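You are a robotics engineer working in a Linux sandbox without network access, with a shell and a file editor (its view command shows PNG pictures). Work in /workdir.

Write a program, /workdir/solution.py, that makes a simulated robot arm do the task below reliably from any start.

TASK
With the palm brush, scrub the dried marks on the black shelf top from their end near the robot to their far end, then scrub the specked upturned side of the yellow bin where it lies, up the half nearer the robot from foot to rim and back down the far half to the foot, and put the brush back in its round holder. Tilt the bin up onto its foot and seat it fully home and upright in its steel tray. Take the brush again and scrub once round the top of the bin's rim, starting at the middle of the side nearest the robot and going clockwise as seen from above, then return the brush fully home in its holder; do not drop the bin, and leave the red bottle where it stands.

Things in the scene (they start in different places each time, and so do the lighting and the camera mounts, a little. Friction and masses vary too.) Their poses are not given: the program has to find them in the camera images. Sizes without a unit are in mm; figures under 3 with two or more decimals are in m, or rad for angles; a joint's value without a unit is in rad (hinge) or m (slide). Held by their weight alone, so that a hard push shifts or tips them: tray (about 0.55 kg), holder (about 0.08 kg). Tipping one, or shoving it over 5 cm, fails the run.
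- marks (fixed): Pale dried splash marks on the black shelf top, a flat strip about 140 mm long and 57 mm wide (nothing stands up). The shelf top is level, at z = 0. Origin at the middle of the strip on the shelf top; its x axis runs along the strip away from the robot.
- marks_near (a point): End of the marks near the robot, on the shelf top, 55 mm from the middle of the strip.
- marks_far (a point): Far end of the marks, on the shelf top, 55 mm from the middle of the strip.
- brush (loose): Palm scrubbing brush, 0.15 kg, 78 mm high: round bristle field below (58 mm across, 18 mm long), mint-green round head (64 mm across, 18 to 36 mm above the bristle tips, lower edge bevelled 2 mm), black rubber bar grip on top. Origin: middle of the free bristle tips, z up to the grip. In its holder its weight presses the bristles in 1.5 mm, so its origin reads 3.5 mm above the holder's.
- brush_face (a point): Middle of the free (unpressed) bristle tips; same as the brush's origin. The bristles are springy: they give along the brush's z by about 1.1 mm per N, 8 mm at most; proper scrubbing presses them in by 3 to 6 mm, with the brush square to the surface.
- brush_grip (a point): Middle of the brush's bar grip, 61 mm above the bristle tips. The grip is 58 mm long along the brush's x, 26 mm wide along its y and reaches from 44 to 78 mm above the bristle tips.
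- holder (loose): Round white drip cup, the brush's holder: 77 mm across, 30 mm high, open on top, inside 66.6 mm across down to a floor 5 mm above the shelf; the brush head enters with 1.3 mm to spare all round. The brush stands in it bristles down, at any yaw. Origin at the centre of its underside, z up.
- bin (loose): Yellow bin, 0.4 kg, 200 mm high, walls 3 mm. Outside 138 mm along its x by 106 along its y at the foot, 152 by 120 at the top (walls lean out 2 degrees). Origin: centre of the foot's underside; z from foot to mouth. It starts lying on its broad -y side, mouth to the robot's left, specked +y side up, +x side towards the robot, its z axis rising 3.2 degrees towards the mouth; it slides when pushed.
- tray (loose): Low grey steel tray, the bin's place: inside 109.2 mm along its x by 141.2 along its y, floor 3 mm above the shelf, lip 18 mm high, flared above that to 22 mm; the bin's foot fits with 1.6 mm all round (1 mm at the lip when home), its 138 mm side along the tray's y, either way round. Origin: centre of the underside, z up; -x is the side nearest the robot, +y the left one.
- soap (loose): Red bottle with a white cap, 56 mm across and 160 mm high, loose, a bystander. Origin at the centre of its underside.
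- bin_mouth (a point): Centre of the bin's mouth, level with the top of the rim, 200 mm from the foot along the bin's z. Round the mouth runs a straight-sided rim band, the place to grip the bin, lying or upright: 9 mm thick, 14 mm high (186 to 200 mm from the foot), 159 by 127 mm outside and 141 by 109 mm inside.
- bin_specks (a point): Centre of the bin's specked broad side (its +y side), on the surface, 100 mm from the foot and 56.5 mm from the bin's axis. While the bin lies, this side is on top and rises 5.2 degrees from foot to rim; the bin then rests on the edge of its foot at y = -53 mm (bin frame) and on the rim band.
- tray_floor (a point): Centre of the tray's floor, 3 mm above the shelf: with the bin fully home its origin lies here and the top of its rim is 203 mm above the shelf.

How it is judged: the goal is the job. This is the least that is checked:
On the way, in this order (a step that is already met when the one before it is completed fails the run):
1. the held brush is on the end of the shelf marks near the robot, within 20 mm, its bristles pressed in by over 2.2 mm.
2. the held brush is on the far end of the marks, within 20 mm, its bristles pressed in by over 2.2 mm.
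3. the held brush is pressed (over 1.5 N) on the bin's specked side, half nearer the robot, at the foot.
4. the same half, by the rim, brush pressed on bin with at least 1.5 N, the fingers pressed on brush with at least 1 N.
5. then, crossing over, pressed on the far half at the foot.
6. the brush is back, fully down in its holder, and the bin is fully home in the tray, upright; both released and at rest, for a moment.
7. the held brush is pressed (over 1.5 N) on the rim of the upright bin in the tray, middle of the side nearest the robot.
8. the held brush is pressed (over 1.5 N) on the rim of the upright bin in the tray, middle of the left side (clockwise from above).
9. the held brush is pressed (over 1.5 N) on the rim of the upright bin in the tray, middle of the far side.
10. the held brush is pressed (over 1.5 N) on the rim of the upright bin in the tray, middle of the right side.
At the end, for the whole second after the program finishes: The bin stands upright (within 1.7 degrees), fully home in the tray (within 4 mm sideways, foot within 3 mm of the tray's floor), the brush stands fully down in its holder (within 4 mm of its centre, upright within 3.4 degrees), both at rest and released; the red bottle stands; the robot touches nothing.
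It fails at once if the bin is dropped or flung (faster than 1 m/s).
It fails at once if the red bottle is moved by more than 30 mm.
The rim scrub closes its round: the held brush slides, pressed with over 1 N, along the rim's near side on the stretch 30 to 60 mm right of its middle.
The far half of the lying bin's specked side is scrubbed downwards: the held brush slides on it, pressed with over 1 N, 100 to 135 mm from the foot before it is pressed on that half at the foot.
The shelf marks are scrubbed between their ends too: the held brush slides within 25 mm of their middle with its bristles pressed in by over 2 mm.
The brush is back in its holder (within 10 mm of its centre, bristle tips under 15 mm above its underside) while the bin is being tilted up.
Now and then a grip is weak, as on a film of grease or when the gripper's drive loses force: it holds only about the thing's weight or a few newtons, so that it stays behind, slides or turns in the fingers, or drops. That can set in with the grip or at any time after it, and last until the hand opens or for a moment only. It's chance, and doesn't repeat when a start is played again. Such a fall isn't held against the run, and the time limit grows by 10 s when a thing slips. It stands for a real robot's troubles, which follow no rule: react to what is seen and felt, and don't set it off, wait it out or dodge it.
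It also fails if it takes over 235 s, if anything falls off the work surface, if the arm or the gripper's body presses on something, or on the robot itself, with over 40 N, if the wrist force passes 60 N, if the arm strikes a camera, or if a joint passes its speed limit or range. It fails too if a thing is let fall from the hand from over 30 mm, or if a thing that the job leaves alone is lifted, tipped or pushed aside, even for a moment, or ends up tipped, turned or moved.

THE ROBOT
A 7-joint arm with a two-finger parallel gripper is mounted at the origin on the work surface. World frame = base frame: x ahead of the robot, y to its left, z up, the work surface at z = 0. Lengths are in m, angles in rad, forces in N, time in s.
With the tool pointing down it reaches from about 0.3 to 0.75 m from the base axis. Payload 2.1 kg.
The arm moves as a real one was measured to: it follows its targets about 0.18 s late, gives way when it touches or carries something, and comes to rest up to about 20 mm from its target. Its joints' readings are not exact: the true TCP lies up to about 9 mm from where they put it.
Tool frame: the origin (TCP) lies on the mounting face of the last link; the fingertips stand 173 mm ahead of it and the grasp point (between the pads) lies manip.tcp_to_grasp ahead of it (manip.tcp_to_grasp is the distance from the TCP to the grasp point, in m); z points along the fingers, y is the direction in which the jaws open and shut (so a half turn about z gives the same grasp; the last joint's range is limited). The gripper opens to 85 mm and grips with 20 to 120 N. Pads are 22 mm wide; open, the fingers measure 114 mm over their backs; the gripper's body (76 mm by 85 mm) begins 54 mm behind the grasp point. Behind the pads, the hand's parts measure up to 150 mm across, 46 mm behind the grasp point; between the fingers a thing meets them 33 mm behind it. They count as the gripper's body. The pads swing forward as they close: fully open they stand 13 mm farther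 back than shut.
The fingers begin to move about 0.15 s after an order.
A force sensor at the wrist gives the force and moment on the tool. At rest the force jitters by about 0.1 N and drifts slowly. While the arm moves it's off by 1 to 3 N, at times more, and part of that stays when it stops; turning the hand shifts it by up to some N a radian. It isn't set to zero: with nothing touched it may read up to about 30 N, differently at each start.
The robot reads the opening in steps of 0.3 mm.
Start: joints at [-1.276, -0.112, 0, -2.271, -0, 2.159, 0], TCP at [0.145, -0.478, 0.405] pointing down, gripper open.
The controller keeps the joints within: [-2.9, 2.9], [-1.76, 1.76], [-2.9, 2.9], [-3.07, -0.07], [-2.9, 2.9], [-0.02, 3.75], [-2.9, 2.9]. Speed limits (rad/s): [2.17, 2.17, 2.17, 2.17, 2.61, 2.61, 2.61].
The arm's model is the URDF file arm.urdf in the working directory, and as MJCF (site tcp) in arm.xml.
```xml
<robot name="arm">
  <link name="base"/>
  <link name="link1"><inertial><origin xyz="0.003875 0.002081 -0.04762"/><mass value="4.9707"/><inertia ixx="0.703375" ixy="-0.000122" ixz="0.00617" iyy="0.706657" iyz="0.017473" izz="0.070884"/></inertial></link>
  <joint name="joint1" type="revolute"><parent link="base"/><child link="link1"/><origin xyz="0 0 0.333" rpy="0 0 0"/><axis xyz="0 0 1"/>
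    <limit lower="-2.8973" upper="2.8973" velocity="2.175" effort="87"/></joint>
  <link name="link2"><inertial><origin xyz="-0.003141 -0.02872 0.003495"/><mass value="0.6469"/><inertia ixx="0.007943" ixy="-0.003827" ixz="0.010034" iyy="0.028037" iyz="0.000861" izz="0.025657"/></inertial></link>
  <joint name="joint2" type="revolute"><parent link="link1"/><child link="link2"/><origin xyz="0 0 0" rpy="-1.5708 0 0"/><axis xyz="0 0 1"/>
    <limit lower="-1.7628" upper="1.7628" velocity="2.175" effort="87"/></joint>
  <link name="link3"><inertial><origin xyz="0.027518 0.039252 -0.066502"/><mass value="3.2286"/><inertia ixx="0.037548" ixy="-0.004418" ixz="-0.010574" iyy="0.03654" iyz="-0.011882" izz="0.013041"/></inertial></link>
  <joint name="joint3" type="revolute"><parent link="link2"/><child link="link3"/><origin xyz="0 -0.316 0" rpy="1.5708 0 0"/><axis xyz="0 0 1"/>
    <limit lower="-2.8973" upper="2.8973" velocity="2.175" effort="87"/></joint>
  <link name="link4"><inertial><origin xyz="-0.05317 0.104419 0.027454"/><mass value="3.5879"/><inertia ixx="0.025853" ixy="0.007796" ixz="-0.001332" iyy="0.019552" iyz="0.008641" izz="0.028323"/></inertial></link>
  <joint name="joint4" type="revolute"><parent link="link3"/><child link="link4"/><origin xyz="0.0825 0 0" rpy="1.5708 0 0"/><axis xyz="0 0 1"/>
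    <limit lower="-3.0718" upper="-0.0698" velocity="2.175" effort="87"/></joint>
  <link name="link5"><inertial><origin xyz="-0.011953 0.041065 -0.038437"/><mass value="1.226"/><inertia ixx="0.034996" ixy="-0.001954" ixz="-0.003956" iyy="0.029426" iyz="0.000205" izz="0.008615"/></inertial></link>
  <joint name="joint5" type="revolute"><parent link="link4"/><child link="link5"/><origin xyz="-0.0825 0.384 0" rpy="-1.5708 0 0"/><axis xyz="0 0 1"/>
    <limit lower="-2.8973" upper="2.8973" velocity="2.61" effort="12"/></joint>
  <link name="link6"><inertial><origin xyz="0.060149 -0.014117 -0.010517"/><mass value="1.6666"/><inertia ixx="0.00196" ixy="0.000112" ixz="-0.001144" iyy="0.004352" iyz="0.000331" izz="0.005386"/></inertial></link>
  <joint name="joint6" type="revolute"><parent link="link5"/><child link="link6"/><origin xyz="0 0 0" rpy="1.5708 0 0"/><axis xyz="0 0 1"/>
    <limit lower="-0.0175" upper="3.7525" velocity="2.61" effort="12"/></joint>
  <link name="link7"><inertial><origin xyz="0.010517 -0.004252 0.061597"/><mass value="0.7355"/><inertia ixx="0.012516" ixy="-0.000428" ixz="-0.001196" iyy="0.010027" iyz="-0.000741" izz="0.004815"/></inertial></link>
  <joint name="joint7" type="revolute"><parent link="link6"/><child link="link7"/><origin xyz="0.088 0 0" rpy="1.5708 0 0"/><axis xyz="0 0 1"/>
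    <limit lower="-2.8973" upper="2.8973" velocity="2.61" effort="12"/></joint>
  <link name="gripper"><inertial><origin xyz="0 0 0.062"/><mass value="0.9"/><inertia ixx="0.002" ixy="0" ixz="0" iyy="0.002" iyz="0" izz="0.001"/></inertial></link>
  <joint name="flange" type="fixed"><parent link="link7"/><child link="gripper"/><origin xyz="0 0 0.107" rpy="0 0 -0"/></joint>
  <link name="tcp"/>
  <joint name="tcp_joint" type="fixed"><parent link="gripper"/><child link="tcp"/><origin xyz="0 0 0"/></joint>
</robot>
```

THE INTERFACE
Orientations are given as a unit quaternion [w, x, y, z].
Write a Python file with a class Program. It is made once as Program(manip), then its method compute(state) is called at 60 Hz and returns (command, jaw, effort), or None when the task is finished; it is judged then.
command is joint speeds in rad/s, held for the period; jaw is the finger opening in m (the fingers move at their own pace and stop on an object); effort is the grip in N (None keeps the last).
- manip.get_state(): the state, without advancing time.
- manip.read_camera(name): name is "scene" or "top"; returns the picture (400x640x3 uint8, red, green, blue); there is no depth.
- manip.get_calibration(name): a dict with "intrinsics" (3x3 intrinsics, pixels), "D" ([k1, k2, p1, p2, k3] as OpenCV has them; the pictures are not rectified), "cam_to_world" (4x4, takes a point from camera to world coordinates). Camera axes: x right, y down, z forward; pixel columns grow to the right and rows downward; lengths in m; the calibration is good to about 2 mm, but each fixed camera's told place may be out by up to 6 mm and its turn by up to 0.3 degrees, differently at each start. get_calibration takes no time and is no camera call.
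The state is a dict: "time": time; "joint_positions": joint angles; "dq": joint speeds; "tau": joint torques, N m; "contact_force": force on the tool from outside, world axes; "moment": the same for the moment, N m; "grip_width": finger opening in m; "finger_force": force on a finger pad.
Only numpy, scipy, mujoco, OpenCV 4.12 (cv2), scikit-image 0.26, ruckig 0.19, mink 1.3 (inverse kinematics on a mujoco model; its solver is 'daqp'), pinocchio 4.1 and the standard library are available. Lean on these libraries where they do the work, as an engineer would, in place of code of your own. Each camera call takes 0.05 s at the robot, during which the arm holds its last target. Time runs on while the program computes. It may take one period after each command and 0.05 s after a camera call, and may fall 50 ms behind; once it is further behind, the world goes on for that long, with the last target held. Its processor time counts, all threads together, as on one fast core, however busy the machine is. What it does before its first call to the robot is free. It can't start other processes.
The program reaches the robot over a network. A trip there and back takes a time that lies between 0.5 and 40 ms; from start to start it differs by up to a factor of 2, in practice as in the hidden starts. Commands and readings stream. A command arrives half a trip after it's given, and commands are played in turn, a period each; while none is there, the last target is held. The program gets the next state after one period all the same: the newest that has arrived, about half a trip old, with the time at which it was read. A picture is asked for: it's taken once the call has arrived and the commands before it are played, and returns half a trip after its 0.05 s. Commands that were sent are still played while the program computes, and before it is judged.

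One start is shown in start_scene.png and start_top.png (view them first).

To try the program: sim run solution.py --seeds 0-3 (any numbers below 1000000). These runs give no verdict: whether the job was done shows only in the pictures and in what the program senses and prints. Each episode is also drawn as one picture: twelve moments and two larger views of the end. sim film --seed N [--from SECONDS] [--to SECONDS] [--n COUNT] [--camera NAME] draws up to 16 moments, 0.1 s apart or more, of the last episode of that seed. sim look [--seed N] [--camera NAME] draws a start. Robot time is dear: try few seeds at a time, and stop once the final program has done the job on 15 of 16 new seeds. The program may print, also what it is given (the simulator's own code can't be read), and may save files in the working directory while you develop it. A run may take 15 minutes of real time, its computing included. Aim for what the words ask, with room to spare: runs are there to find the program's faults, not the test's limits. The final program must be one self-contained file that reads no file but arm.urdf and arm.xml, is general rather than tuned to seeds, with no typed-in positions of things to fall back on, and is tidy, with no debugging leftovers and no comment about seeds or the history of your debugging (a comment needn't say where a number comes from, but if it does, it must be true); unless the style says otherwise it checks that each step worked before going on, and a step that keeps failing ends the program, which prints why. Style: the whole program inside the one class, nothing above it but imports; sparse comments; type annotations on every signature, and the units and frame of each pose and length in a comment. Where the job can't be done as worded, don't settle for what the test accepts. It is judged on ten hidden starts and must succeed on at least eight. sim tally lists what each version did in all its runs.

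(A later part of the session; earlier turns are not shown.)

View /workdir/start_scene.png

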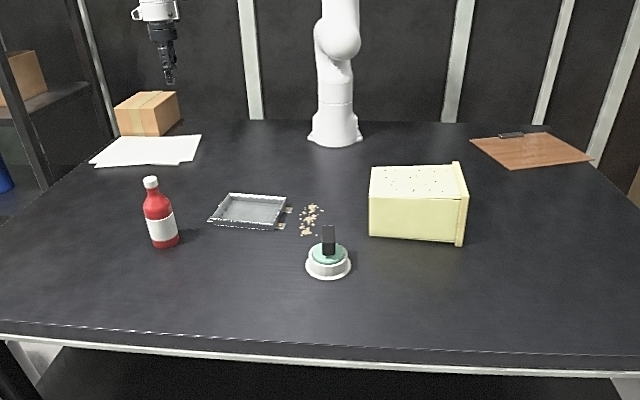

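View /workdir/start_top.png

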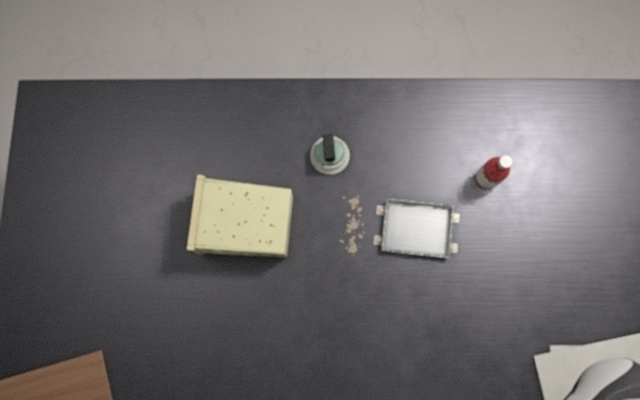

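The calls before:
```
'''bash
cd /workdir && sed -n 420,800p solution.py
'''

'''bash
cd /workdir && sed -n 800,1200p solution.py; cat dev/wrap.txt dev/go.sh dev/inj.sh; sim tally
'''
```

```text
        yield from self.pick("bin", lying @ grip, 0.05)
        grip = np.linalg.inv(lying) @ self.hand()
        self.yielding, reached = True, 0.0
        try:
            for reached in self.ramp(4.0, 1.0):
                self.load = np.array([0, 0, 0.5 * self.WEIGHT["bin"] * (1 - reached)])
                yield from self.step(tilted(reached) @ grip)
            yield from self.wait(0.3)
        except self.Trouble:
            # While still between the fingers, it is eased onto its side or its foot, whichever is nearer.
            if self.held:
                end = float(reached > 0.5)
                for u in self.ramp(3.0 * abs(end - reached), 0.5):
                    yield from self.step(tilted(reached + u * (end - reached)) @ grip)
                yield from self.release(0.05)
            raise
        yield from self.release(0.05)
        upright = self.pose(tilted(1)[:3, 3] * (1, 1, 0), (0, 0, self.yaw(tilted(1))))
        self.bin, shares = self.refit(self.look(), self.bin_parts, upright, self.SLIDING, (14, 7, 3, 2))
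        self.note("stood", self.bin, upright, shares)
        if shares[1] < 0.55:
            raise self.Trouble("the bin did not come up onto its foot")

    def rim_grip(self, side: int, lean: float, flip: float) -> np.ndarray:
        """Hand pose in the bin's frame, on the middle of a side of the rim (0 to 3: +x, +y, -x, -y)."""
        return (self.pose(turn=(0, 0, side * np.pi / 2)) @ self.pose((self.RIM[side % 2], 0, 0.191), (lean, 0, 0))
                @ self.down((0, 0, 0), np.pi / 2 + flip))

    # ---- Gripping and letting go

    def pick(self, name: str, grip: np.ndarray, opening: float, width: Optional[float] = None) -> Steps:
        width = width or self.WIDTH[name]
        yield from self.travel(grip @ self.pose((0, 0, -0.07)), opening)
        zero = self.force(18)
        if (yield from self.glide(grip, 0.08, lambda: np.linalg.norm(self.force() - zero) > 7)):
            raise self.Trouble(f"the fingers struck something on the way to the {name}")
        yield from self.settle()
        yield from self.close(name, width, opening)

    def close(self, name: str, width: float, opening: float) -> Steps:
        """Grips, opening and gripping again if the pads' force does not come up."""
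        self.yielding = True
        for _ in range(3):
            self.effort = 20.0
            while self.jaw > max(width - 0.012, 0):
                self.jaw -= (0.1 if self.jaw > width + 0.025 else 0.05) * self.DT
                yield
            self.jaw = 0.0
            for self.effort in np.linspace(20, self.EFFORT[name], 18):
                yield
            yield from self.wait(0.3)
            self.note("closed", np.array([self.state["grip_width"]]), self.state["finger_force"])
            if abs(self.state["grip_width"] - width) > 0.006:
                yield from self.open(opening)
                raise self.Trouble(f"the fingers missed the {name}")
            if not self.grip_is_weak():
                self.held, self.held_width, self.firm, self.yielding = name, self.state["grip_width"], True, False
                return
            print(f"{self.state['time']:.1f} s, weak grip on the {name}: gripping again")
            yield from self.open(opening)
        raise self.Trouble(f"the grip on the {name} stays weak")

    def open(self, width: float) -> Steps:
        self.held, self.load, self.jaw = None, np.zeros(3), self.state["grip_width"]
        while self.jaw < width:
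            self.jaw = min(self.jaw + 0.08 * self.DT, width)
            yield
        yield from self.wait(0.25)

    def release(self, width: float) -> Steps:
        self.load = np.zeros(3)
        yield from self.glide(self.hand(), 0.05)
        yield from self.open(width)
        self.yielding = False
        yield from self.glide(self.aim() @ self.pose((0, 0, -0.06)), 0.15)

    def let_go(self) -> Steps:
        """Brakes, sets down whatever is still in the fingers, and backs away."""
        self.firm = False
        for speed in np.linspace(self.speed, 0, 10):
            self.q = self.q + speed * self.DT
            yield
        try:
            if self.held:
                yield from self.set_down()
                return
        except self.Trouble as trouble:
            print(f"{self.state['time']:.1f} s, setting down: {trouble}")
            if self.held:
                raise
        self.yielding = False
        yield from self.glide(self.aim() @ self.pose((0, 0, -0.04)), 0.08)

    def set_down(self) -> Steps:
        name, thing = self.held, self.hand() @ self.in_hand
        place, height = thing[:3, 3], 0.0  # m, world
        on_bin = self.apply(np.linalg.inv(self.bin), place)  # m, bin frame
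        if name == "bin":
            spots = [self.free_spot(place, 0.095)] + [self.tray[:3, 3]] * int(self.grip_is_weak())
            place = min(spots, key=lambda spot: np.linalg.norm(spot - thing[:3, 3]))
        elif self.bin[2, 2] < 0.7 and abs(on_bin[0]) < 0.05 and 0.018 < on_bin[2] < 0.16:
            height = self.apply(self.bin, (on_bin[0], 0.053 + 0.035 * on_bin[2], on_bin[2]))[2]
        elif np.linalg.norm((place - self.holder[:3, 3])[:2]) < 0.004 and (self.grip_is_weak() or place[2] < 0.025):
            height = self.BRUSH_HOME
        else:
            if self.bin[2, 2] > 0.7 and abs(on_bin[2] - 0.197) < 0.006 and self.room(place, ["bin"]) < 0.005:
                # It rests on the rim, and is gripped afresh there before it is moved.
                yield from self.open(self.held_width + 0.007)
                yield from self.close(name, self.WIDTH[name], self.WIDTH[name] + 0.01)
                self.firm = False
            place = self.free_spot(place, 0.045)
        self.note("set down", thing, place * 0.1, height)
        aside = (place - thing[:3, 3]) * (1, 1, 0)
        if np.linalg.norm(aside) > 0.012 and (name == "brush" or thing[2, 3] > 0.015):
            yield from self.lift(max(0.036 - (self.aim() @ self.in_hand)[2, 3], 0.008 * (self.load[2] <= 0)))
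            yield from self.glide(self.pose(aside) @ self.aim(), 0.15)
        gap = (self.aim() @ self.in_hand)[2, 3] - height
        if gap > 0.045:
            yield from self.glide(self.pose((0, 0, 0.03 - gap)) @ self.aim())
        if gap > 0.002:
            yield from self.lower(min(gap, 0.045) + 0.012, 0.035, self.WEIGHT[name] + 1.5)
        yield from self.release(min(self.held_width + 0.04, 0.085))

    def insert(self, home: np.ndarray, height: float, half: Sequence[float]) -> Steps:
        """Lowers the held thing (half sizes in m) to the pose home from height m above it, feeling for the edge."""
        aside = np.zeros(3)  # m, home's frame: correction learnt by touch
        for _ in range(self.TRIES):
            yield from self.glide(home @ self.pose(aside + (0, 0, height)) @ np.linalg.inv(self.in_hand), 0.08)
            yield from self.settle()
            zero = self.wrench(18)
            for force in (self.WEIGHT[self.held] + 1.3, 1.6 * self.WEIGHT[self.held]):
                yield from self.lower(height + 0.012, 0.02, force)
                thing = self.hand() @ self.in_hand
                self.note("down", thing, home)
                if thing[2, 3] < home[2, 3] + 0.0035:
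                    self.bin = thing if self.held == "bin" else self.bin
                    return
            # The line of the contact force shows which side has caught.
            force, moment = np.split(self.wrench(8) - zero, 2)
            touch = (self.hand() @ np.linalg.inv(self.grasp))[:3, 3] + np.cross(force, moment) / (force @ force)
            touch += force * (thing[2, 3] - touch[2]) / max(force[2], 1)
            side = np.clip((touch - thing[:3, 3]) @ home[:3, :2] / half, -1, 1)
            aside[:2] -= 0.003 * side
            self.note("lip", side * 0.1, aside)
            yield from self.glide(self.hand(), 0.05)
            yield from self.lift(home[2, 3] + height + 0.002 - thing[2, 3])
            if self.held == "bin":
                yield from self.settle()
                self.sight_bin(self.HANGING)
        raise self.Trouble(f"the {self.held} keeps catching on its way down")

    def lift(self, height: float) -> Steps:
        self.load, self.yielding = np.array([0, 0, self.WEIGHT[self.held]]), False
        yield from self.glide(self.pose((0, 0, height)) @ self.aim(), 0.08)

    def lower(self, distance: float, speed: float, force: float) -> Steps:
        """Goes down until it is held up with force N, giving way sideways to whatever guides it."""
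        zero, hand = self.force(18), self.aim()
        self.yielding = True
        for _ in range(round(distance / speed / self.DT)):
            felt = self.force() - zero
            if felt[2] > force:
                break
            aside = np.sign(felt[:2]) * np.maximum(abs(felt[:2]) - 0.8, 0) * 0.003  # m/s
            hand = self.pose(np.r_[aside, -speed] * self.DT) @ hand
            yield from self.step(hand)
        yield from self.wait(0.15)
        self.note("lowered", self.force() - zero)

    # ---- Where things are

    def take_stock(self) -> Steps:
        """Moves the arm out of the cameras' way and finds the loose things again."""
        yield from self.travel(self.down((0.22, -0.4, 0.28), self.WORK_YAW), 0.07)  # m, world: parking place
        yield from self.wait(0.2)
        views = self.look()
        self.bin = self.find_bin(views)
        self.track_holder(views, self.find_holder(views, self.holder[:3, 3]))
        if self.room(self.apply(self.tray, self.tray_parts[0][0]), ["bin"]).min() > 0.01:
            tray, shares = self.refit(views, self.tray_parts, self.find_tray(views, self.tray), self.SLIDING, (3, 2, 2))
            self.tray = tray if min(shares) > 0.7 else self.tray
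        self.brush = self.find_brush(views)
        self.note("stock", self.bin, self.tray, self.holder, self.brush)

    def track_holder(self, views: Views, guess: np.ndarray) -> None:
        holder, shares = self.refit(views, self.holder_parts, guess, self.SLIDING)
        if shares[-1] > 0.6:
            self.holder = holder

    def brush_is_home(self) -> bool:
        return np.linalg.norm(self.apply(self.holder, (0, 0, self.BRUSH_HOME)) - self.brush[:3, 3]) < 1e-4

    def bin_is_home(self) -> bool:
        x, y, z = self.apply(np.linalg.inv(self.tray), self.apply(self.bin, (0, 0, 0.2)))  # m, mouth in the tray's frame
        return np.hypot(x, y) < 0.02 and abs(z - 0.203) < 0.004 and self.bin[2, 2] > np.cos(0.05)

    def upturned_side(self) -> np.ndarray:
        """Pose of the lying bin's specked side: origin at the foot, z out of it, -y towards the rim."""
        return self.bin @ self.pose((0, self.FOOT[1], 0), (-np.radians(92), 0, 0))

    def support(self, brush: np.ndarray) -> Optional[np.ndarray]:
        """The pose the brush would have standing where it is seen, if it does stand on something level."""
        floors = [(self.holder, self.BRUSH_HOME, 0.012), (np.eye(4), -0.0015, np.inf), (self.upturned_side(), -0.0015, 0.17)]
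        for floor, height, extent in floors:
            local = np.linalg.inv(floor) @ brush
            head = self.apply(local, (0, 0, 0.035))
            if local[2, 2] > 0.97 and abs(head[2] - 0.035 - height) < 0.007 and np.hypot(*head[:2]) < extent:
                return floor @ self.pose((*(head[:2] * (floor is not self.holder)), height), (0, 0, self.yaw(local)))
        return None

    def room(self, points: np.ndarray, names: Sequence[str]) -> np.ndarray:
        """Distance (m), seen from above, from each point to the nearest of the named things."""
        flat = np.reshape(points, (-1, 3))[:, :2]
        shapes = {"bin": self.apply(self.bin, np.vstack([corners for corners, _ in self.bin_parts])),
                  "tray": self.apply(self.tray, np.vstack([self.box(0.123, 0.155, 0), self.box(0.09, 0.192, 0)])),
                  "holder": self.apply(self.holder, self.disc(0.047, 0)), "bottle": self.bottle + self.disc(0.033, 0)}
        hulls = [cv2.convexHull(np.float32(shapes[name][:, :2])) for name in names]
        return np.min([[-cv2.pointPolygonTest(hull, tuple(p), True) for p in flat] for hull in hulls], axis=0)

    def free_spot(self, near: np.ndarray, radius: float) -> np.ndarray:
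        """The nearest shelf point with radius m to spare for the held thing, and room for the open hand."""
        steps = np.linspace(-0.3, 0.3, 41)
        spots = near * (1, 1, 0) + [(x, y, 0) for x, y in product(steps, steps)]
        spots = spots[abs(np.linalg.norm(spots, axis=1) - 0.51) < 0.17]
        tall = ["bottle"] if self.held == "bin" else ["bottle", "bin"]
        spare = np.minimum(self.room(spots, ["tray", "holder"]), self.room(spots, tall) - 0.04) - radius
        return spots[np.argmin(np.linalg.norm((spots - near)[:, :2], axis=1) - 100 * np.minimum(spare, 0))]

    # ---- Motion

    def hand(self, q: Optional[np.ndarray] = None) -> np.ndarray:
        self.data.qpos[:] = self.state["joint_positions"] if q is None else q
        mujoco.mj_kinematics(self.model, self.data)
        T = np.eye(4)
        T[:3, :3], T[:3, 3] = self.data.site_xmat[0].reshape(3, 3), self.data.site_xpos[0] + self.offset
        return T @ self.grasp

    def aim(self) -> np.ndarray:
        return self.hand(self.q)

    def wrench(self, count: int) -> np.ndarray:
        return np.mean(list(self.wrenches)[-count:], axis=0)

    def force(self, count: int = 6) -> np.ndarray:
        return self.wrench(count)[:3]

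    def placing(self, frame: np.ndarray, point: ArrayLike, yaw: float) -> np.ndarray:
        """Hand pose that puts the brush at point (m, in frame), square to the frame, at this world yaw."""
        return frame @ self.pose(point, (0, 0, yaw - self.yaw(frame))) @ np.linalg.inv(self.in_hand)

    def overhead(self, hand: np.ndarray) -> np.ndarray:
        """A hand pose over this one, pointing straight down, with the fingertips above all the things."""
        axis = np.cross(hand[:3, 2], (0, 0, -1))
        turn = axis / max(np.linalg.norm(axis), 1e-9) * np.arccos(np.clip(-hand[2, 2], -1, 1))
        return self.nudge(hand, np.r_[0, 0, max(0.245 - hand[2, 3], 0), turn])

    def solve(self, hand: np.ndarray, q: np.ndarray, rounds: int) -> tuple[np.ndarray, float]:
        self.config.update(q)
        self.reach.set_target(mink.SE3.from_matrix(self.pose(-self.offset) @ hand @ np.linalg.inv(self.grasp)))
        for _ in range(rounds):
            move = mink.solve_ik(self.config, [self.reach, self.posture], 1.0, "daqp", 1e-6, limits=self.limits)
            self.config.integrate_inplace(move, 1.0)
        return self.config.q.copy(), float(np.linalg.norm(self.reach.compute_error(self.config)))

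    def seed(self, hand: np.ndarray) -> np.ndarray:
        """Elbow-up joint angles from which to solve for this pose."""
        base = np.arctan2(hand[1, 3], hand[0, 3])
        wrist = (base - np.arctan2(-hand[0, 1], hand[1, 1]) + 2 * np.pi) % (2 * np.pi) - np.pi
        return np.array([base, 0.2, 0, -2, 0, 2.2, np.clip(wrist, -2.7, 2.7)])

    def reachable(self, poses: list[np.ndarray], q: Optional[np.ndarray] = None) -> bool:
        q = self.seed(poses[0]) if q is None else q
        for hand in poses:
            q, miss = self.solve(hand, q, 15)
            if miss > 0.002 or q[3] > -0.7 or abs(q[6]) > 2.7:
                return False
        return True

    def track(self) -> np.ndarray:
        """Joint speeds that move the servo's target so that the arm follows self.q despite friction and load."""
        speed = (self.q - self.history[-1]) / self.DT
        acceleration = np.clip((speed - self.speed) / self.DT, -4, 4)
        self.speed = speed
        self.history.append(self.q)
        error = self.history[0] - self.state["joint_positions"]
        grasp_point = self.aim()[:3, 3] - self.offset
        mujoco.mj_comPos(self.model, self.data)
        mujoco.mj_makeM(self.model, self.data)
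        J, at_grasp, inertial = np.zeros((6, 7)), np.zeros((3, 7)), np.zeros(7)
        mujoco.mj_jacSite(self.model, self.data, J[:3], J[3:], 0)
        mujoco.mj_jac(self.model, self.data, at_grasp, None, grasp_point, self.model.site_bodyid[0])
        mujoco.mj_mulM(self.model, self.data, inertial, acceleration)
        stiffness, damping = (np.diag(joint) + J.T * tool @ J for joint, tool in (self.STIFFNESS, self.DAMPING))
        rate = (0.2 if self.yielding else 1.5) / (1 + 4 * abs(speed).max())  # 1/s
        self.bias = np.clip(self.bias + rate * stiffness @ error * self.DT, -5, 5)
        friction = 0.9 * self.FRICTION * np.clip(speed / 0.003 + error / 0.0015, -1, 1)
        torque = damping @ speed + inertial + friction + self.bias + at_grasp.T @ self.load
        target = self.q + 0.5 * error + np.linalg.solve(stiffness, torque)
        target = np.clip(target, self.model.jnt_range[:, 0] + 0.03, self.model.jnt_range[:, 1] - 0.03)
        command = np.clip((target - self.sent) / self.DT, -1.7, 1.7)
        self.sent += command * self.DT
        return command

    def ramp(self, cruise: float, blend: float) -> list[float]:
        """Progress from 0 to 1, a value a period: cruise s at full speed, with blend s to get up to it."""
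        plan, trajectory = InputParameter(1), Trajectory(1)
        cruise = max(cruise, 0.01)
        plan.target_position, plan.max_velocity = [1.0], [1 / cruise]
        plan.max_acceleration, plan.max_jerk = [2 / cruise / blend], [4 / cruise / blend**2]
        Ruckig(1).calculate(plan, trajectory)
        return [trajectory.at_time(t)[0][0] for t in np.arange(self.DT, trajectory.duration, self.DT)] + [1.0]

    def step(self, hand: np.ndarray) -> Steps:
        q, miss = self.solve(hand, self.q, 1)
        if miss > 0.02 or abs(q - self.q).max() > 1.9 * self.DT:
            raise self.Trouble("the arm cannot follow the path")
        self.q = q
        yield

    def wait(self, seconds: float) -> Steps:
        for _ in range(round(seconds / self.DT)):
            yield

    def settle(self) -> Steps:
        yield from self.wait(0.35)
        for _ in range(45):
            if np.linalg.norm((self.hand() - self.aim())[:3, 3]) < 0.001 and abs(self.state["dq"]).max() < 0.01:
                break
            yield

    def glide(self, goal: np.ndarray, speed: float = 0.22, stop: Callable[[], bool] = lambda: False) -> Steps:
        """Moves the hand in a straight line at speed m/s; returns whether stop cut the move short."""
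        start = self.aim()
        distance = np.linalg.norm((goal - start)[:3, 3])
        angle = Rotation.from_matrix(goal[:3, :3] @ start[:3, :3].T).magnitude()
        if distance < 1e-4 and angle < 1e-3:
            return False
        for u in self.ramp(max(distance / speed, angle / min(0.9, 5 * speed)), 0.3 + 1.5 * speed):
            if stop():
                return True
            yield from self.step(self.between(start, goal, u))
        return False

    def carry(self, goal: np.ndarray) -> Steps:
        """Takes the brush up, across and down, no higher than what lies in its way demands."""
        start = self.aim()
        self.load = np.array([0, 0, self.WEIGHT["brush"]])
        way = np.linspace(start[:3, 3], goal[:3, 3], 20)
        tops = {"tray": 0.022, "holder": 0.03, "bottle": 0.16, "bin": self.apply(self.bin, self.bin_parts[1][0])[:, 2].max()}
        top = max([z for name, z in tops.items() if self.room(way, [name]).min() < (0.065 if z > 0.1 else 0.045)], default=0)
        level = max(start[2, 3], goal[2, 3], top + self.BRUSH_GRIP + 0.015)
        yield from self.glide(self.pose((0, 0, level - start[2, 3])) @ start)
        yield from self.glide(self.pose((0, 0, level - goal[2, 3])) @ goal)
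        yield from self.glide(goal)

    def travel(self, goal: np.ndarray, opening: float) -> Steps:
        """Takes the empty hand up, over everything and down to goal, opening it (m) on the way."""
        if self.aim()[2, 3] < 0.235:
            yield from self.glide(self.overhead(self.aim()), 0.3)
        self.jaw = opening
        start, above = self.q, self.overhead(goal)
        end, miss = self.solve(above, self.seed(above), 30)
        if miss > 0.002:
            raise self.Trouble("a pose is out of reach")
        for u in self.ramp(abs(end - start).max() / 1.25, 0.7):
            self.q = start + u * (end - start)
            yield
        yield from self.glide(goal, 0.3)

    # ---- Vision

    def survey(self) -> None:
        """Finds everything, and corrects both cameras' poses so that their views agree."""
        views = self.look(frames=3)
        top = {"top": views["top"]}
        outline = self.on_plane("top", self.blob(views["top"]["yellow"] > 25, "bin"), 0.11)
        centre, _, degrees = cv2.minAreaRect(np.float32(outline[:, :2]))
        lying = self.lying_bin(centre, np.radians((degrees + 45) % 90 - 45), 1)
        mint = cv2.minMaxLoc(cv2.GaussianBlur(views["top"]["mint"], (0, 0), 8))[3]
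        holder = self.find_holder(views, self.on_plane("top", mint, 0.04)[0])
        things = []
```

```text
        things = []
        for i, (parts, guess, reaches) in enumerate([(self.bin_parts, lying, (8, 4)), (self.holder_parts, holder, (8, 4)),
                                                     (self.tray_parts, self.find_tray(views), (3,))]):
            T = self.refit(top, parts, guess, self.SLIDING, reaches)[0]
            things.append((parts, lambda x, T=T, i=3 * i: self.nudge(T, (x[i], x[i + 1], 0, 0, 0, x[i + 2]))))
        told = self.eyes

        def eyes(x: np.ndarray) -> dict[str, np.ndarray]:
            return {"top": self.nudge(told["top"], x[9:15]), "scene": self.nudge(told["scene"], x[15:])}

        x, shares = self.fit(views, things, [0.02, 0.02, 0.1] * 3 + [0.002] * 12, (7, 4, 3, 2, 2), eyes)
        if min(shares[:3]) < 0.5:
            raise self.Trouble("the bin, the holder or the tray does not look as described")
        self.bin, self.holder, self.tray = (place(x) for _, place in things)
        self.bottle = self.on_plane("top", self.blob(views["top"]["red"] > 15, "bottle").mean(0), 0.1)[0] * (1, 1, 0)
        self.marks = self.find_marks(views)
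        self.brush = self.stand_brush(views, self.pose(self.holder[:3, 3] + (0, 0, self.BRUSH_HOME)))
        self.note("survey", shares, self.bin, self.holder, self.tray, self.brush, self.marks, self.bottle * 0.1)

    def lying_bin(self, centre: ArrayLike, yaw: float, axis: int) -> np.ndarray:
        """Pose of the bin lying about centre (m, world x and y), its x or y axis up; at yaw 0 its mouth faces left."""
        return (self.pose((*centre, 0), (0, 0, yaw + np.pi)) @ self.pose((0, 0.1, 0), (np.radians(86.77), 0, 0))
                @ self.pose((0, self.FOOT[axis], 0), (0, 0, (1 - axis) * np.pi / 2)))

    def find_tray(self, views: Views, last: Optional[np.ndarray] = None) -> np.ndarray:
        """Rough pose of the tray, from the brass screws on its four tabs; its last pose if one is hidden."""
        tan, points = self.plan_view(views["top"]["tan"], 0.004)
        spots = np.clip(cv2.GaussianBlur(tan, (0, 0), 1.5) - cv2.GaussianBlur(tan, (0, 0), 5), 0, 10)

        def under(yaw: float, spacing: float) -> list[np.ndarray]:
            corners = self.apply(self.pose(turn=(0, 0, yaw)), self.box(spacing, 0.171, 0))  # m, from the tray's centre
            return [np.roll(spots, -shift, (0, 1)) for shift in np.round(corners[:, :2] / 0.002).astype(int)]

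        scores = {yaw: np.min(under(yaw, 0.07), 0) - np.max(under(yaw, 0.02), 0) for yaw in np.radians(np.arange(-90, 90, 3))}
        yaw = max(scores, key=lambda k: scores[k].max())
        found = self.pose(points.reshape(-1, 3)[scores[yaw].argmax()] * (1, 1, 0), (0, 0, yaw))
        if scores[yaw].max() > 2 and (last is None or np.linalg.norm((found - last)[:3, 3]) < 0.05):
            return found
        if last is None:
            raise self.Trouble("the tray is not in sight")
        return last

    def find_holder(self, views: Views, near: np.ndarray) -> np.ndarray:
        """Rough pose of the holder: the best white ring within 60 mm of near."""
        white, points = self.plan_view(views["top"]["light"] - 3 * np.maximum(views["top"]["yellow"] - 10, 0), 0.01)
        radius = 0.002 * np.hypot(*np.mgrid[-28:29, -28:29])  # m
        ring, shelf = (radius > 0.034) & (radius < 0.045), (radius > 0.049) & (radius < 0.056)
        score = cv2.filter2D(white, -1, ring / ring.sum() - shelf / shelf.sum())
        score[np.linalg.norm((points - near)[..., :2], axis=-1) > 0.06] = -np.inf
        return self.pose(points.reshape(-1, 3)[score.argmax()] * (1, 1, 0))

    def find_marks(self, views: Views) -> np.ndarray:
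        tan, points = self.plan_view(views["top"]["tan"], 0)
        other = self.plan_view(np.float32((views["top"]["yellow"] > 35) | (views["top"]["red"] > 0)), 0)[0]
        weight = cv2.morphologyEx(cv2.GaussianBlur(tan, (0, 0), 1), cv2.MORPH_TOPHAT, np.ones((21, 21)))
        weight[cv2.dilate(other, np.ones((15, 15))) > 0.5] = 0
        weight[(abs(self.apply(np.linalg.inv(self.tray), points)[..., :2]) < (0.062, 0.095)).all(-1)] = 0
        weight[np.linalg.norm(points - self.holder[:3, 3], axis=-1) < 0.06] = 0
        centre = points.reshape(-1, 3)[cv2.blur(np.clip(weight - 8, 0, 10), (25, 70)).argmax()]
        for _ in range(3):
            splashes = points[(np.linalg.norm(points - centre, axis=-1) < 0.09) & (weight > 11)]
            if len(splashes) < 100:
                raise self.Trouble("the marks are not in sight")
            centre = splashes.mean(0)
        axis = np.linalg.eigh(np.cov(splashes.T))[1][:, 2]
        axis *= np.sign(axis @ centre)
        ends = np.percentile((splashes - centre) @ axis, (2, 98))
        return self.pose(centre + axis * ends.mean(), (0, 0, np.arctan2(axis[1], axis[0])))

    def find_bin(self, views: Views) -> np.ndarray:
        """Pose of the bin: near where it was, or else in whichever resting pose fits the pictures."""
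        T, shares = self.refit(views, self.bin_parts, self.bin, self.FREE, (10, 5, 3, 2))
        self.note("bin", T, shares)
        if min(shares) > 0.7:
            return T
        fits = [(T, shares)]
        seen = np.uint8(views["top"]["yellow"] > 25)
        middle = self.blob(seen, "bin").mean(0)
        yaws = np.radians(np.arange(0, 360, 10))
        high, low = self.on_plane("top", middle, 0.15)[0], self.on_plane("top", middle, 0.08)[0]
        upright = [self.pose(high * (1, 1, 0), (0, 0, yaw)) for yaw in yaws[:18]]

        def overlap(T: np.ndarray) -> float:
            drawn = self.draw("top", self.bin_parts, T) > 0
            return np.count_nonzero(drawn & seen) / np.count_nonzero(drawn | seen)

        for guesses in (upright, *([self.lying_bin(low[:2], yaw, axis) for yaw in yaws] for axis in (1, 0))):
            for guess in sorted(guesses, key=overlap)[-2:]:
                fits.append(self.refit(views, self.bin_parts, guess, self.FREE, (18, 12, 7, 3, 2)))
        T, shares = max(fits, key=lambda fit: sum(fit[1]))
        self.note("bin search", T, shares)
        if min(shares) < 0.5:
            raise self.Trouble("the bin's pose cannot be made out")
        # Its +y side is the specked one; either way round fits the outline.
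        return T if T[2, 1] > -0.5 else T @ self.pose(turn=(0, 0, np.pi))

    def find_brush(self, views: Views) -> np.ndarray:
        """Pose of the loose brush, whether it stands, leans or lies."""
        middles = {}  # pixels, middle of what shows of the mint head
        for cam, view in views.items():
            mint = cv2.GaussianBlur(view["mint"], (0, 0), 1.5) - np.median(view["mint"])
            if mint.max() > 30:
                middles[cam] = np.argwhere(mint > 0.5 * mint.max()).mean(0)[::-1]
        if "top" not in middles:
            raise self.Trouble("the brush is not in sight")
        ray = np.array([self.on_plane("top", middles["top"], z)[0] for z in np.arange(0.025, 0.26, 0.003)])
        misses = np.linalg.norm(self.project("scene", ray) - middles.get("scene", np.inf), axis=1)
        head, spread = ray[misses.argmin()], (0.008, 0.008, 0.008, 0.15, 0.15, 0.2)
        if misses.min() > 15:
            views, head, spread = {"top": views["top"]}, ray[2], (0.008, 0.008, 0.002, 0.1, 0.1, 0.2)
        slopes = np.vstack([(self.project(cam, head + 0.001 * np.eye(3)) - self.project(cam, head)).T / 0.001 for cam in views])
        shifts = np.linalg.pinv(slopes * (1, 1, len(views) > 1))  # m per pixel

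        def centred(T: np.ndarray) -> np.ndarray:
            drawn = [cv2.moments(np.uint8(self.draw(cam, self.brush_parts, T) == 2)) for cam in views]
            off = [middles[cam] - np.array([m["m10"], m["m01"]]) / m["m00"] for cam, m in zip(views, drawn)]
            return self.pose(shifts @ np.concatenate(off)) @ T

        # Upright, on the side of its bar, and on the end of its bar.
        rests = [(0, 0, 0), (np.radians(114), 0, 0), (0, np.radians(94), 0)]
        guesses = [centred(self.pose(head, (0, 0, yaw)) @ self.pose(turn=rest) @ self.pose((0, 0, -0.027)))
                   for rest in rests for yaw in np.radians(np.arange(0, 360 if any(rest) else 180, 15))]
        score = self.brush_score(views, head)
        guesses = sorted(guesses, key=score)[-4:]
        T = max(guesses + [self.refit(views, self.brush_parts, guess, spread, (5, 3, 2))[0] for guess in guesses], key=score)
        self.note("brush", T, score(T))
        standing = self.support(T)
        return T if standing is None else self.stand_brush(views, standing)

    def stand_brush(self, views: Views, standing: np.ndarray) -> np.ndarray:
        """The standing brush's pose turned to the yaw in which its bar is seen."""
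        turned = [standing @ self.pose(turn=(0, 0, yaw)) for yaw in np.radians(np.arange(0, 180, 6))]
        best = max(turned, key=self.brush_score(views, standing[:3, 3]))
        fitted = self.refit(views, self.brush_parts[2:], best, (0.002, 0.002, 1e-5, 1e-5, 1e-5, 0.1), (3, 2))[0]
        return best @ self.pose(turn=(0, 0, self.yaw(fitted) - self.yaw(best)))

    def brush_score(self, views: Views, near: np.ndarray) -> Callable[[np.ndarray], float]:
        """A measure of how well a pose puts pale bristles, a mint head and a black bar on the pictures."""
        likeness = {}
        for cam, view in views.items():
            u, v = np.int32(self.project(cam, near)[0])
            window = np.s_[max(v - 45, 0):v + 45, max(u - 45, 0):u + 45]
            light = view["light"][window] / np.median(view["light"][window])
            mint = view["mint"][window] - np.median(view["mint"][window])
            mint = np.clip(mint / (0.6 * mint.max()), 0, 1)
            maps = [np.clip(light - 1.1, -0.3, 0.3) - mint, 2 * mint - 1, np.clip(3 * (0.95 - light), -1, 1) - mint]
            likeness[cam] = window, maps

        def score(T: np.ndarray) -> float:
            drawn = {cam: self.draw(cam, self.brush_parts, T) for cam in views}
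            return float(sum(m[drawn[cam][window] == k + 1].sum()
                             for cam, (window, maps) in likeness.items() for k, m in enumerate(maps)))

        return score

    def draw(self, cam: str, parts: Parts, T: np.ndarray) -> np.ndarray:
        """A picture of which part (counted from 1) is seen at each pixel."""
        labels = np.zeros((400, 640), np.uint8)
        for k in np.argsort(self.depths(cam, parts, T))[::-1]:
            outline = cv2.convexHull(np.int32(self.project(cam, self.apply(T, parts[k][0])) * 16))
            cv2.fillConvexPoly(labels, outline, int(k) + 1, shift=4)
        return labels

    def depths(self, cam: str, parts: Parts, T: np.ndarray) -> list[float]:
        return [np.linalg.norm(self.apply(T, corners.mean(0)) - self.eyes[cam][:3, 3]) for corners, _ in parts]

    def refit(self, views: Views, parts: Parts, guess: np.ndarray, spread: ArrayLike,
              reaches: Sequence[int] = (7, 4, 2)) -> tuple[np.ndarray, list[float]]:
        x, shares = self.fit(views, [(parts, lambda x: self.nudge(guess, x))], spread, reaches)
        return self.nudge(guess, x), shares

    def fit(self, views: Views, things: list[tuple[Parts, Callable[[np.ndarray], np.ndarray]]], spread: ArrayLike,
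            reaches: Sequence[int], eyes: Optional[Callable[[np.ndarray], dict[str, np.ndarray]]] = None
            ) -> tuple[np.ndarray, list[float]]:
        """Finds the x that lays the things' outlines on the pictures' edges, searching reaches pixels to either side.

        Each thing is its parts and its pose as a function of x. Also returns the share of each outline that was found.
        """
        def misses(x: np.ndarray) -> list[np.ndarray]:
            if eyes:
                self.eyes = eyes(x)
            return [(self.project(cam, self.apply(place(x), e[:, :3])) * e[:, 3:5]).sum(1) - e[:, 5] for cam, place, e in found]

        def residuals(x: np.ndarray) -> np.ndarray:
            robust = [e[:, 6] * d / (1 + (d / 0.8) ** 2) ** 0.25 for (_, _, e), d in zip(found, misses(x))]
            return np.concatenate([0.6 * x / spread, *robust])

        x = np.zeros(len(spread))
        for reach in reaches:
            found = [(cam, place, self.edges(views[cam], cam, parts, place(x), reach)) for cam in views for parts, place in things]
            x = least_squares(residuals, x, x_scale=spread, max_nfev=5, ftol=1e-3).x
            last = misses(x)
        return x, [np.count_nonzero((abs(d) < 1) & (e[:, 6] > 0)) / max(len(d), 10) for (_, _, e), d in zip(found, last)]

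    def edges(self, view: dict[str, np.ndarray], cam: str, parts: Parts, T: np.ndarray, reach: int) -> np.ndarray:
        """Rows of outline point (m, own frame), outward normal and the edge's place along it (pixels), and weight."""
        pixels = [np.float32(self.project(cam, self.apply(T, corners))) for corners, _ in parts]
        hulls = [cv2.convexHull(p, returnPoints=False)[:, 0] for p in pixels]
        depths = self.depths(cam, parts, T)
        rows = []
        for k, (corners, channel) in enumerate(parts):
            if channel is None:
                continue
            loop = np.r_[hulls[k], hulls[k][0]]
            sides = np.diff(pixels[k][loop], axis=0)
            lengths = np.linalg.norm(sides, axis=1)
            arc = np.r_[0, np.cumsum(lengths)]
            at = np.arange(1, arc[-1], 2.0)
            points = np.column_stack([np.interp(at, arc, c) for c in corners[loop].T])
            side = np.searchsorted(arc, at) - 1
            normals = sides[side, ::-1] * (1, -1) / lengths[side, None]
            uv = self.project(cam, self.apply(T, points))
            visible = np.ones(len(uv), bool)
            for j, (_, other) in enumerate(parts):
                if j != k and (depths[j] < depths[k] or other == channel):
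                    visible &= [cv2.pointPolygonTest(pixels[j][hulls[j]], tuple(p), True) < -1 for p in uv]
            if channel == "bin":
                visible &= self.plain_on_bin(cam, T, points)
            shift, weight = self.steps(view, channel, uv, normals, reach)
            rows.append(np.c_[points, normals, (uv * normals).sum(1) + shift, weight][visible])
        return np.vstack(rows)

    def plain_on_bin(self, cam: str, T: np.ndarray, points: np.ndarray) -> np.ndarray:
        """Which outline points (m, bin frame) are neither down in the tray nor on a face seen as a mere sliver."""
        x, y = self.FOOT
        faces = np.array([(1, 0, -0.035, x), (-1, 0, -0.035, x), (0, 1, -0.035, y), (0, -1, -0.035, y), (0, 0, -1, 0)])
        eye = self.apply(np.linalg.inv(T), self.eyes[cam][:3, 3])
        grazing = (faces[:, :3] @ eye - faces[:, 3]) / np.linalg.norm(eye)
        slivers = faces[(grazing > 0.005) & (grazing < 0.08)]
        plain = (abs(points @ slivers[:, :3].T - slivers[:, 3]) > 0.0036).all(1)
        if self.tray is not None:
            plain &= (abs(self.apply(np.linalg.inv(self.tray) @ T, points)) > (0.075, 0.09, 0.024)).any(1)
        return plain

    def steps(self, view: dict[str, np.ndarray], channel: str, uv: np.ndarray, normals: np.ndarray,
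              reach: int) -> tuple[np.ndarray, np.ndarray]:
        """Where (pixels along each normal) the channel falls off, and how far to trust it."""
        across, n = np.arange(-reach - 2, reach + 2.1, 0.5), np.arange(len(uv))
        lines = uv[:, None] + across[:, None] * normals[:, None]
        profile = self.sample(view[channel], lines)
        prefer, trust = np.exp(-0.5 * (across / reach) ** 2), 1.0
        if channel == "bin" and reach <= 3:
            # Brightness is sharper than colour, but glare can make the shelf the brighter of the two.
            light = self.sample(view["light"], lines)
            contrast, colour = (p[:, :3].mean(1) - p[:, -3:].mean(1) for p in (light, self.sample(view["yellow"], lines)))
            profile = np.where(abs(contrast[:, None]) > 15, np.sign(contrast[:, None]) * light, profile)
            trust = (colour > 4) * np.where(abs(contrast) > 15, 1, 0.5)
        fall = -2 * gaussian_filter1d(profile, 1.2, axis=1, order=1)
        i = 3 + (fall * prefer)[:, 3:-3].argmax(1)
        a, b, c = fall[n, i - 1], fall[n, i], fall[n, i + 1]
        shift = across[i] + 0.25 * np.clip((a - c) / np.minimum(a - 2 * b + c, -1e-6), -2, 2)
        return shift, trust * np.minimum(b / 15, 1) * (b > 4) * (abs(shift) < reach)

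    def look(self, cams: Sequence[str] = ("top", "scene"), frames: int = 2) -> Views:
        views = {}
        for cam in cams:
            r, g, b = cv2.split(np.mean([self.manip.read_camera(cam) for _ in range(frames)], axis=0, dtype=np.float32))
            light, yellow = 0.3 * r + 0.59 * g + 0.11 * b, g - b - 2 * np.maximum(r - g - 10, 0)
            views[cam] = {"light": light, "dark": -light, "yellow": yellow, "bin": 3 * yellow + 0.3 * light,
                          "mint": 3 * np.minimum(g - r, 2 * (g - b) + 20), "tan": r - b, "red": r - 1.6 * g}
        return views

    def blob(self, mask: np.ndarray, name: str) -> np.ndarray:
        """Pixels (column, row) of the mask's largest patch."""
        count, labels, stats, _ = cv2.connectedComponentsWithStats(np.uint8(mask))
        if count < 2:
            raise self.Trouble(f"the {name} is not in sight")
        return np.argwhere(labels == 1 + stats[1:, cv2.CC_STAT_AREA].argmax())[:, ::-1]

    def plan_view(self, image: np.ndarray, z: float) -> tuple[np.ndarray, np.ndarray]:
        """The top picture on a 2 mm world grid at height z, over the arm's reach, and the grid's points."""
        x, y = np.meshgrid(np.arange(0.25, 0.85, 0.002), np.arange(-0.5, 0.5, 0.002), indexing="ij")
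        points = np.dstack([x, y, np.full_like(x, z)])
        return self.sample(image, self.project("top", points).reshape(*x.shape, 2)), points

    def project(self, cam: str, points: np.ndarray) -> np.ndarray:
        local, lens = self.apply(np.linalg.inv(self.eyes[cam]), points).reshape(-1, 3), self.lenses[cam]
        if len(local) == 0:
            return np.zeros((0, 2))
        return cv2.projectPoints(local, np.zeros(3), np.zeros(3), lens["intrinsics"], lens["D"])[0][:, 0]

    def on_plane(self, cam: str, pixels: ArrayLike, z: float) -> np.ndarray:
        lens, eye = self.lenses[cam], self.eyes[cam]
        flat = cv2.undistortPoints(np.array(pixels, float).reshape(-1, 1, 2), lens["intrinsics"], lens["D"])[:, 0]
        rays = np.c_[flat, np.ones(len(flat))] @ eye[:3, :3].T
        return eye[:3, 3] + rays * (z - eye[2, 3]) / rays[:, 2:]

    @staticmethod
    def sample(image: np.ndarray, pixels: np.ndarray) -> np.ndarray:
        return cv2.remap(image, np.float32(pixels), None, cv2.INTER_CUBIC, borderMode=cv2.BORDER_REPLICATE)

    # ---- Geometry

    @staticmethod
    def pose(place: ArrayLike = (0, 0, 0), turn: ArrayLike = (0, 0, 0)) -> np.ndarray:
        T = np.eye(4)
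        T[:3, :3], T[:3, 3] = cv2.Rodrigues(np.array(turn, float))[0], place
        return T

    def down(self, place: ArrayLike, yaw: float) -> np.ndarray:
        return self.pose(place, (0, 0, yaw)) @ self.pose(turn=(np.pi, 0, 0))

    def nudge(self, T: np.ndarray, change: ArrayLike) -> np.ndarray:
        """T shifted by change[:3] (m) and turned about its origin by change[3:] (rad), in world axes."""
        return self.pose(T[:3, 3] + change[:3], change[3:]) @ self.pose(-T[:3, 3]) @ T

    def between(self, start: np.ndarray, goal: np.ndarray, u: float) -> np.ndarray:
        turn = Rotation.from_matrix(goal[:3, :3] @ start[:3, :3].T).as_rotvec()
        return self.nudge(start, u * np.r_[(goal - start)[:3, 3], turn])

    @staticmethod
    def apply(T: np.ndarray, points: ArrayLike) -> np.ndarray:
        return np.asarray(points) @ T[:3, :3].T + T[:3, 3]

    @staticmethod
    def yaw(T: np.ndarray) -> float:
        return float(np.arctan2(T[1, 0], T[0, 0]))

    @staticmethod
    def box(x: float, y: float, *heights: float) -> np.ndarray:
        return np.array(list(product((-x / 2, x / 2), (-y / 2, y / 2), heights)))

    @staticmethod
    def disc(radius: float, *heights: float) -> np.ndarray:
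        angles = np.linspace(0, 2 * np.pi, 40, endpoint=False)
        return np.array([(radius * np.cos(a), radius * np.sin(a), z) for a in angles for z in heights])


import pickle as _pk, time as _tm
_Base = Program
class Program(_Base):
    def __init__(s, manip):
        s.L=[]; s.I=[]; s.N=[]; s.F=[]
        class M:
            tcp_to_grasp=manip.tcp_to_grasp
            def get_state(_): return manip.get_state()
            def get_calibration(_,c): return manip.get_calibration(c)
            def read_camera(_,c):
                im=manip.read_camera(c); s.I.append((s.state['time'],c,im)); return im
        super().__init__(M())
    def note(s,*a):
        def f(v):
            if isinstance(v,np.ndarray) and v.shape==(4,4):
                return '<%.1f %.1f %.1f yaw %.1f tilt %.1f>'%(*(v[:3,3]*1e3),np.degrees(s.yaw(v)),np.degrees(np.arccos(np.clip(v[2,2],-1,1))))
            if isinstance(v,np.ndarray): return str(np.round(v*(1e3 if abs(v).max()<.2 else 1),1))
            if isinstance(v,float): return '%.2f'%v
            if isinstance(v,(list,tuple)): return '['+' '.join(map(f,v))+']'
            return str(v)
        s.N.append('%.1f '%s.state['time']+' '.join(map(f,a)))
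    def fit(s,views,things,*a,**k):
        r=super().fit(views,things,*a,**k)
        s.F.append((s.state['time'],list(views),[(p,pl(r[0])) for p,pl in things],r[1])); return r
    def dump(s):
        f='data/r_%d.pkl'%(_tm.time()*1e6); print('LOG',f)
        _pk.dump(dict(L=s.L,I=s.I[-110:],N=s.N,F=s.F,eyes=s.eyes,cal=s.lenses),open(f,'wb'))
    def compute(s,st):
        try: r=super().compute(st)
        except Exception:
            import traceback; s.N.append(traceback.format_exc()); r=None
        s.L.append(dict(st,q=s.q,ref=s.history[0],sent=s.sent.copy(),integral=s.bias.copy(),hand=s.hand(),aim=s.hand(s.history[0]),jaw=s.jaw))
        if st['time']>230: r=None
        if r is None: s.dump()
        return r
#!/bin/bash
cd /workdir; cat solution.py dev/wrap.txt $2 > dev/logged.py; sim run dev/logged.py --seeds $1 > /tmp/o.txt
python3 - <<'P'
import re,os,pickle
t=open('/tmp/o.txt').read()
for b in re.split(r'(?m)^(?=seed \d+:)',t):
    print(b.rstrip())
    m=re.search(r'seed (\d+):.*?LOG (\S+)',b,re.S)
    if m:
        f='data/run%s.pkl'%m[1]; os.rename(m[2],f)
        if not os.environ.get('Q'): print('\n'.join('     '+n for n in pickle.load(open(f,'rb'))['N']))
P
#!/bin/bash
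cd /workdir; (cat solution.py dev/wrap.txt; echo "PLAN=$2"; cat dev/inj.txt) > dev/inj_$1.py; sim run dev/inj_$1.py --seeds $1 > /tmp/o$1.txt
python3 - $1 > /tmp/i$1.txt <<'P'
import re,os,pickle,sys
b=open('/tmp/o%s.txt'%sys.argv[1]).read();print(b)
m=re.search(r'seed (\d+):.*?LOG (\S+)',b,re.S)
if m:
    f='data/run%s.pkl'%m[1]; os.rename(m[2],f); print('\n'.join('     '+n[:200] for n in pickle.load(open(f,'rb'))['N']))
P
versions 1-7: 41 runs
version 8, dev/inj_7.py: 1 runs, on seeds 7; peak wrist force 12 N, highest fall 0 mm, largest shift of a thing to be left alone 0 mm
version 9, dev/inj_5.py: 1 runs, on seeds 5; peak wrist force 4 N, highest fall 0 mm, largest shift of a thing to be left alone 0 mm
version 10, dev/inj_8.py: 1 runs, on seeds 8; peak wrist force 10 N, highest fall 1 mm, largest shift of a thing to be left alone 0 mm
version 11, dev/inj_8.py: 1 runs, on seeds 8; peak wrist force 8 N, highest fall 0 mm, largest shift of a thing to be left alone 0 mm
version 12, dev/inj_11.py: 1 runs, on seeds 11; peak wrist force 3 N, highest fall 83 mm, largest shift of a thing to be left alone 0 mm
version 13, dev/inj_10.py: 1 runs, on seeds 10; peak wrist force 16 N, highest fall 2 mm, largest shift of a thing to be left alone 0 mm
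version 14, dev/inj_7.py: 1 runs, on seeds 7; peak wrist force 9 N, highest fall 0 mm, largest shift of a thing to be left alone 0 mm
version 15, dev/inj_9.py: 1 runs, on seeds 9; peak wrist force 7 N, highest fall 12 mm, largest shift of a thing to be left alone 0 mm
version 16, dev/inj_13.py: 1 runs, on seeds 13; peak wrist force 4 N, highest fall 124 mm, largest shift of a thing to be left alone 0 mm
version 17, dev/inj_15.py: 1 runs, on seeds 15; peak wrist force 4 N, highest fall 53 mm, largest shift of a thing to be left alone 0 mm
version 18, dev/inj_12.py: 1 runs, on seeds 12; peak wrist force 9 N, highest fall 182 mm, largest shift of a thing to be left alone 0 mm
version 19, dev/inj_14.py: 1 runs, on seeds 14; peak wrist force 8 N, highest fall 112 mm, largest shift of a thing to be left alone 0 mm
The program as it stands hasn't run.
```

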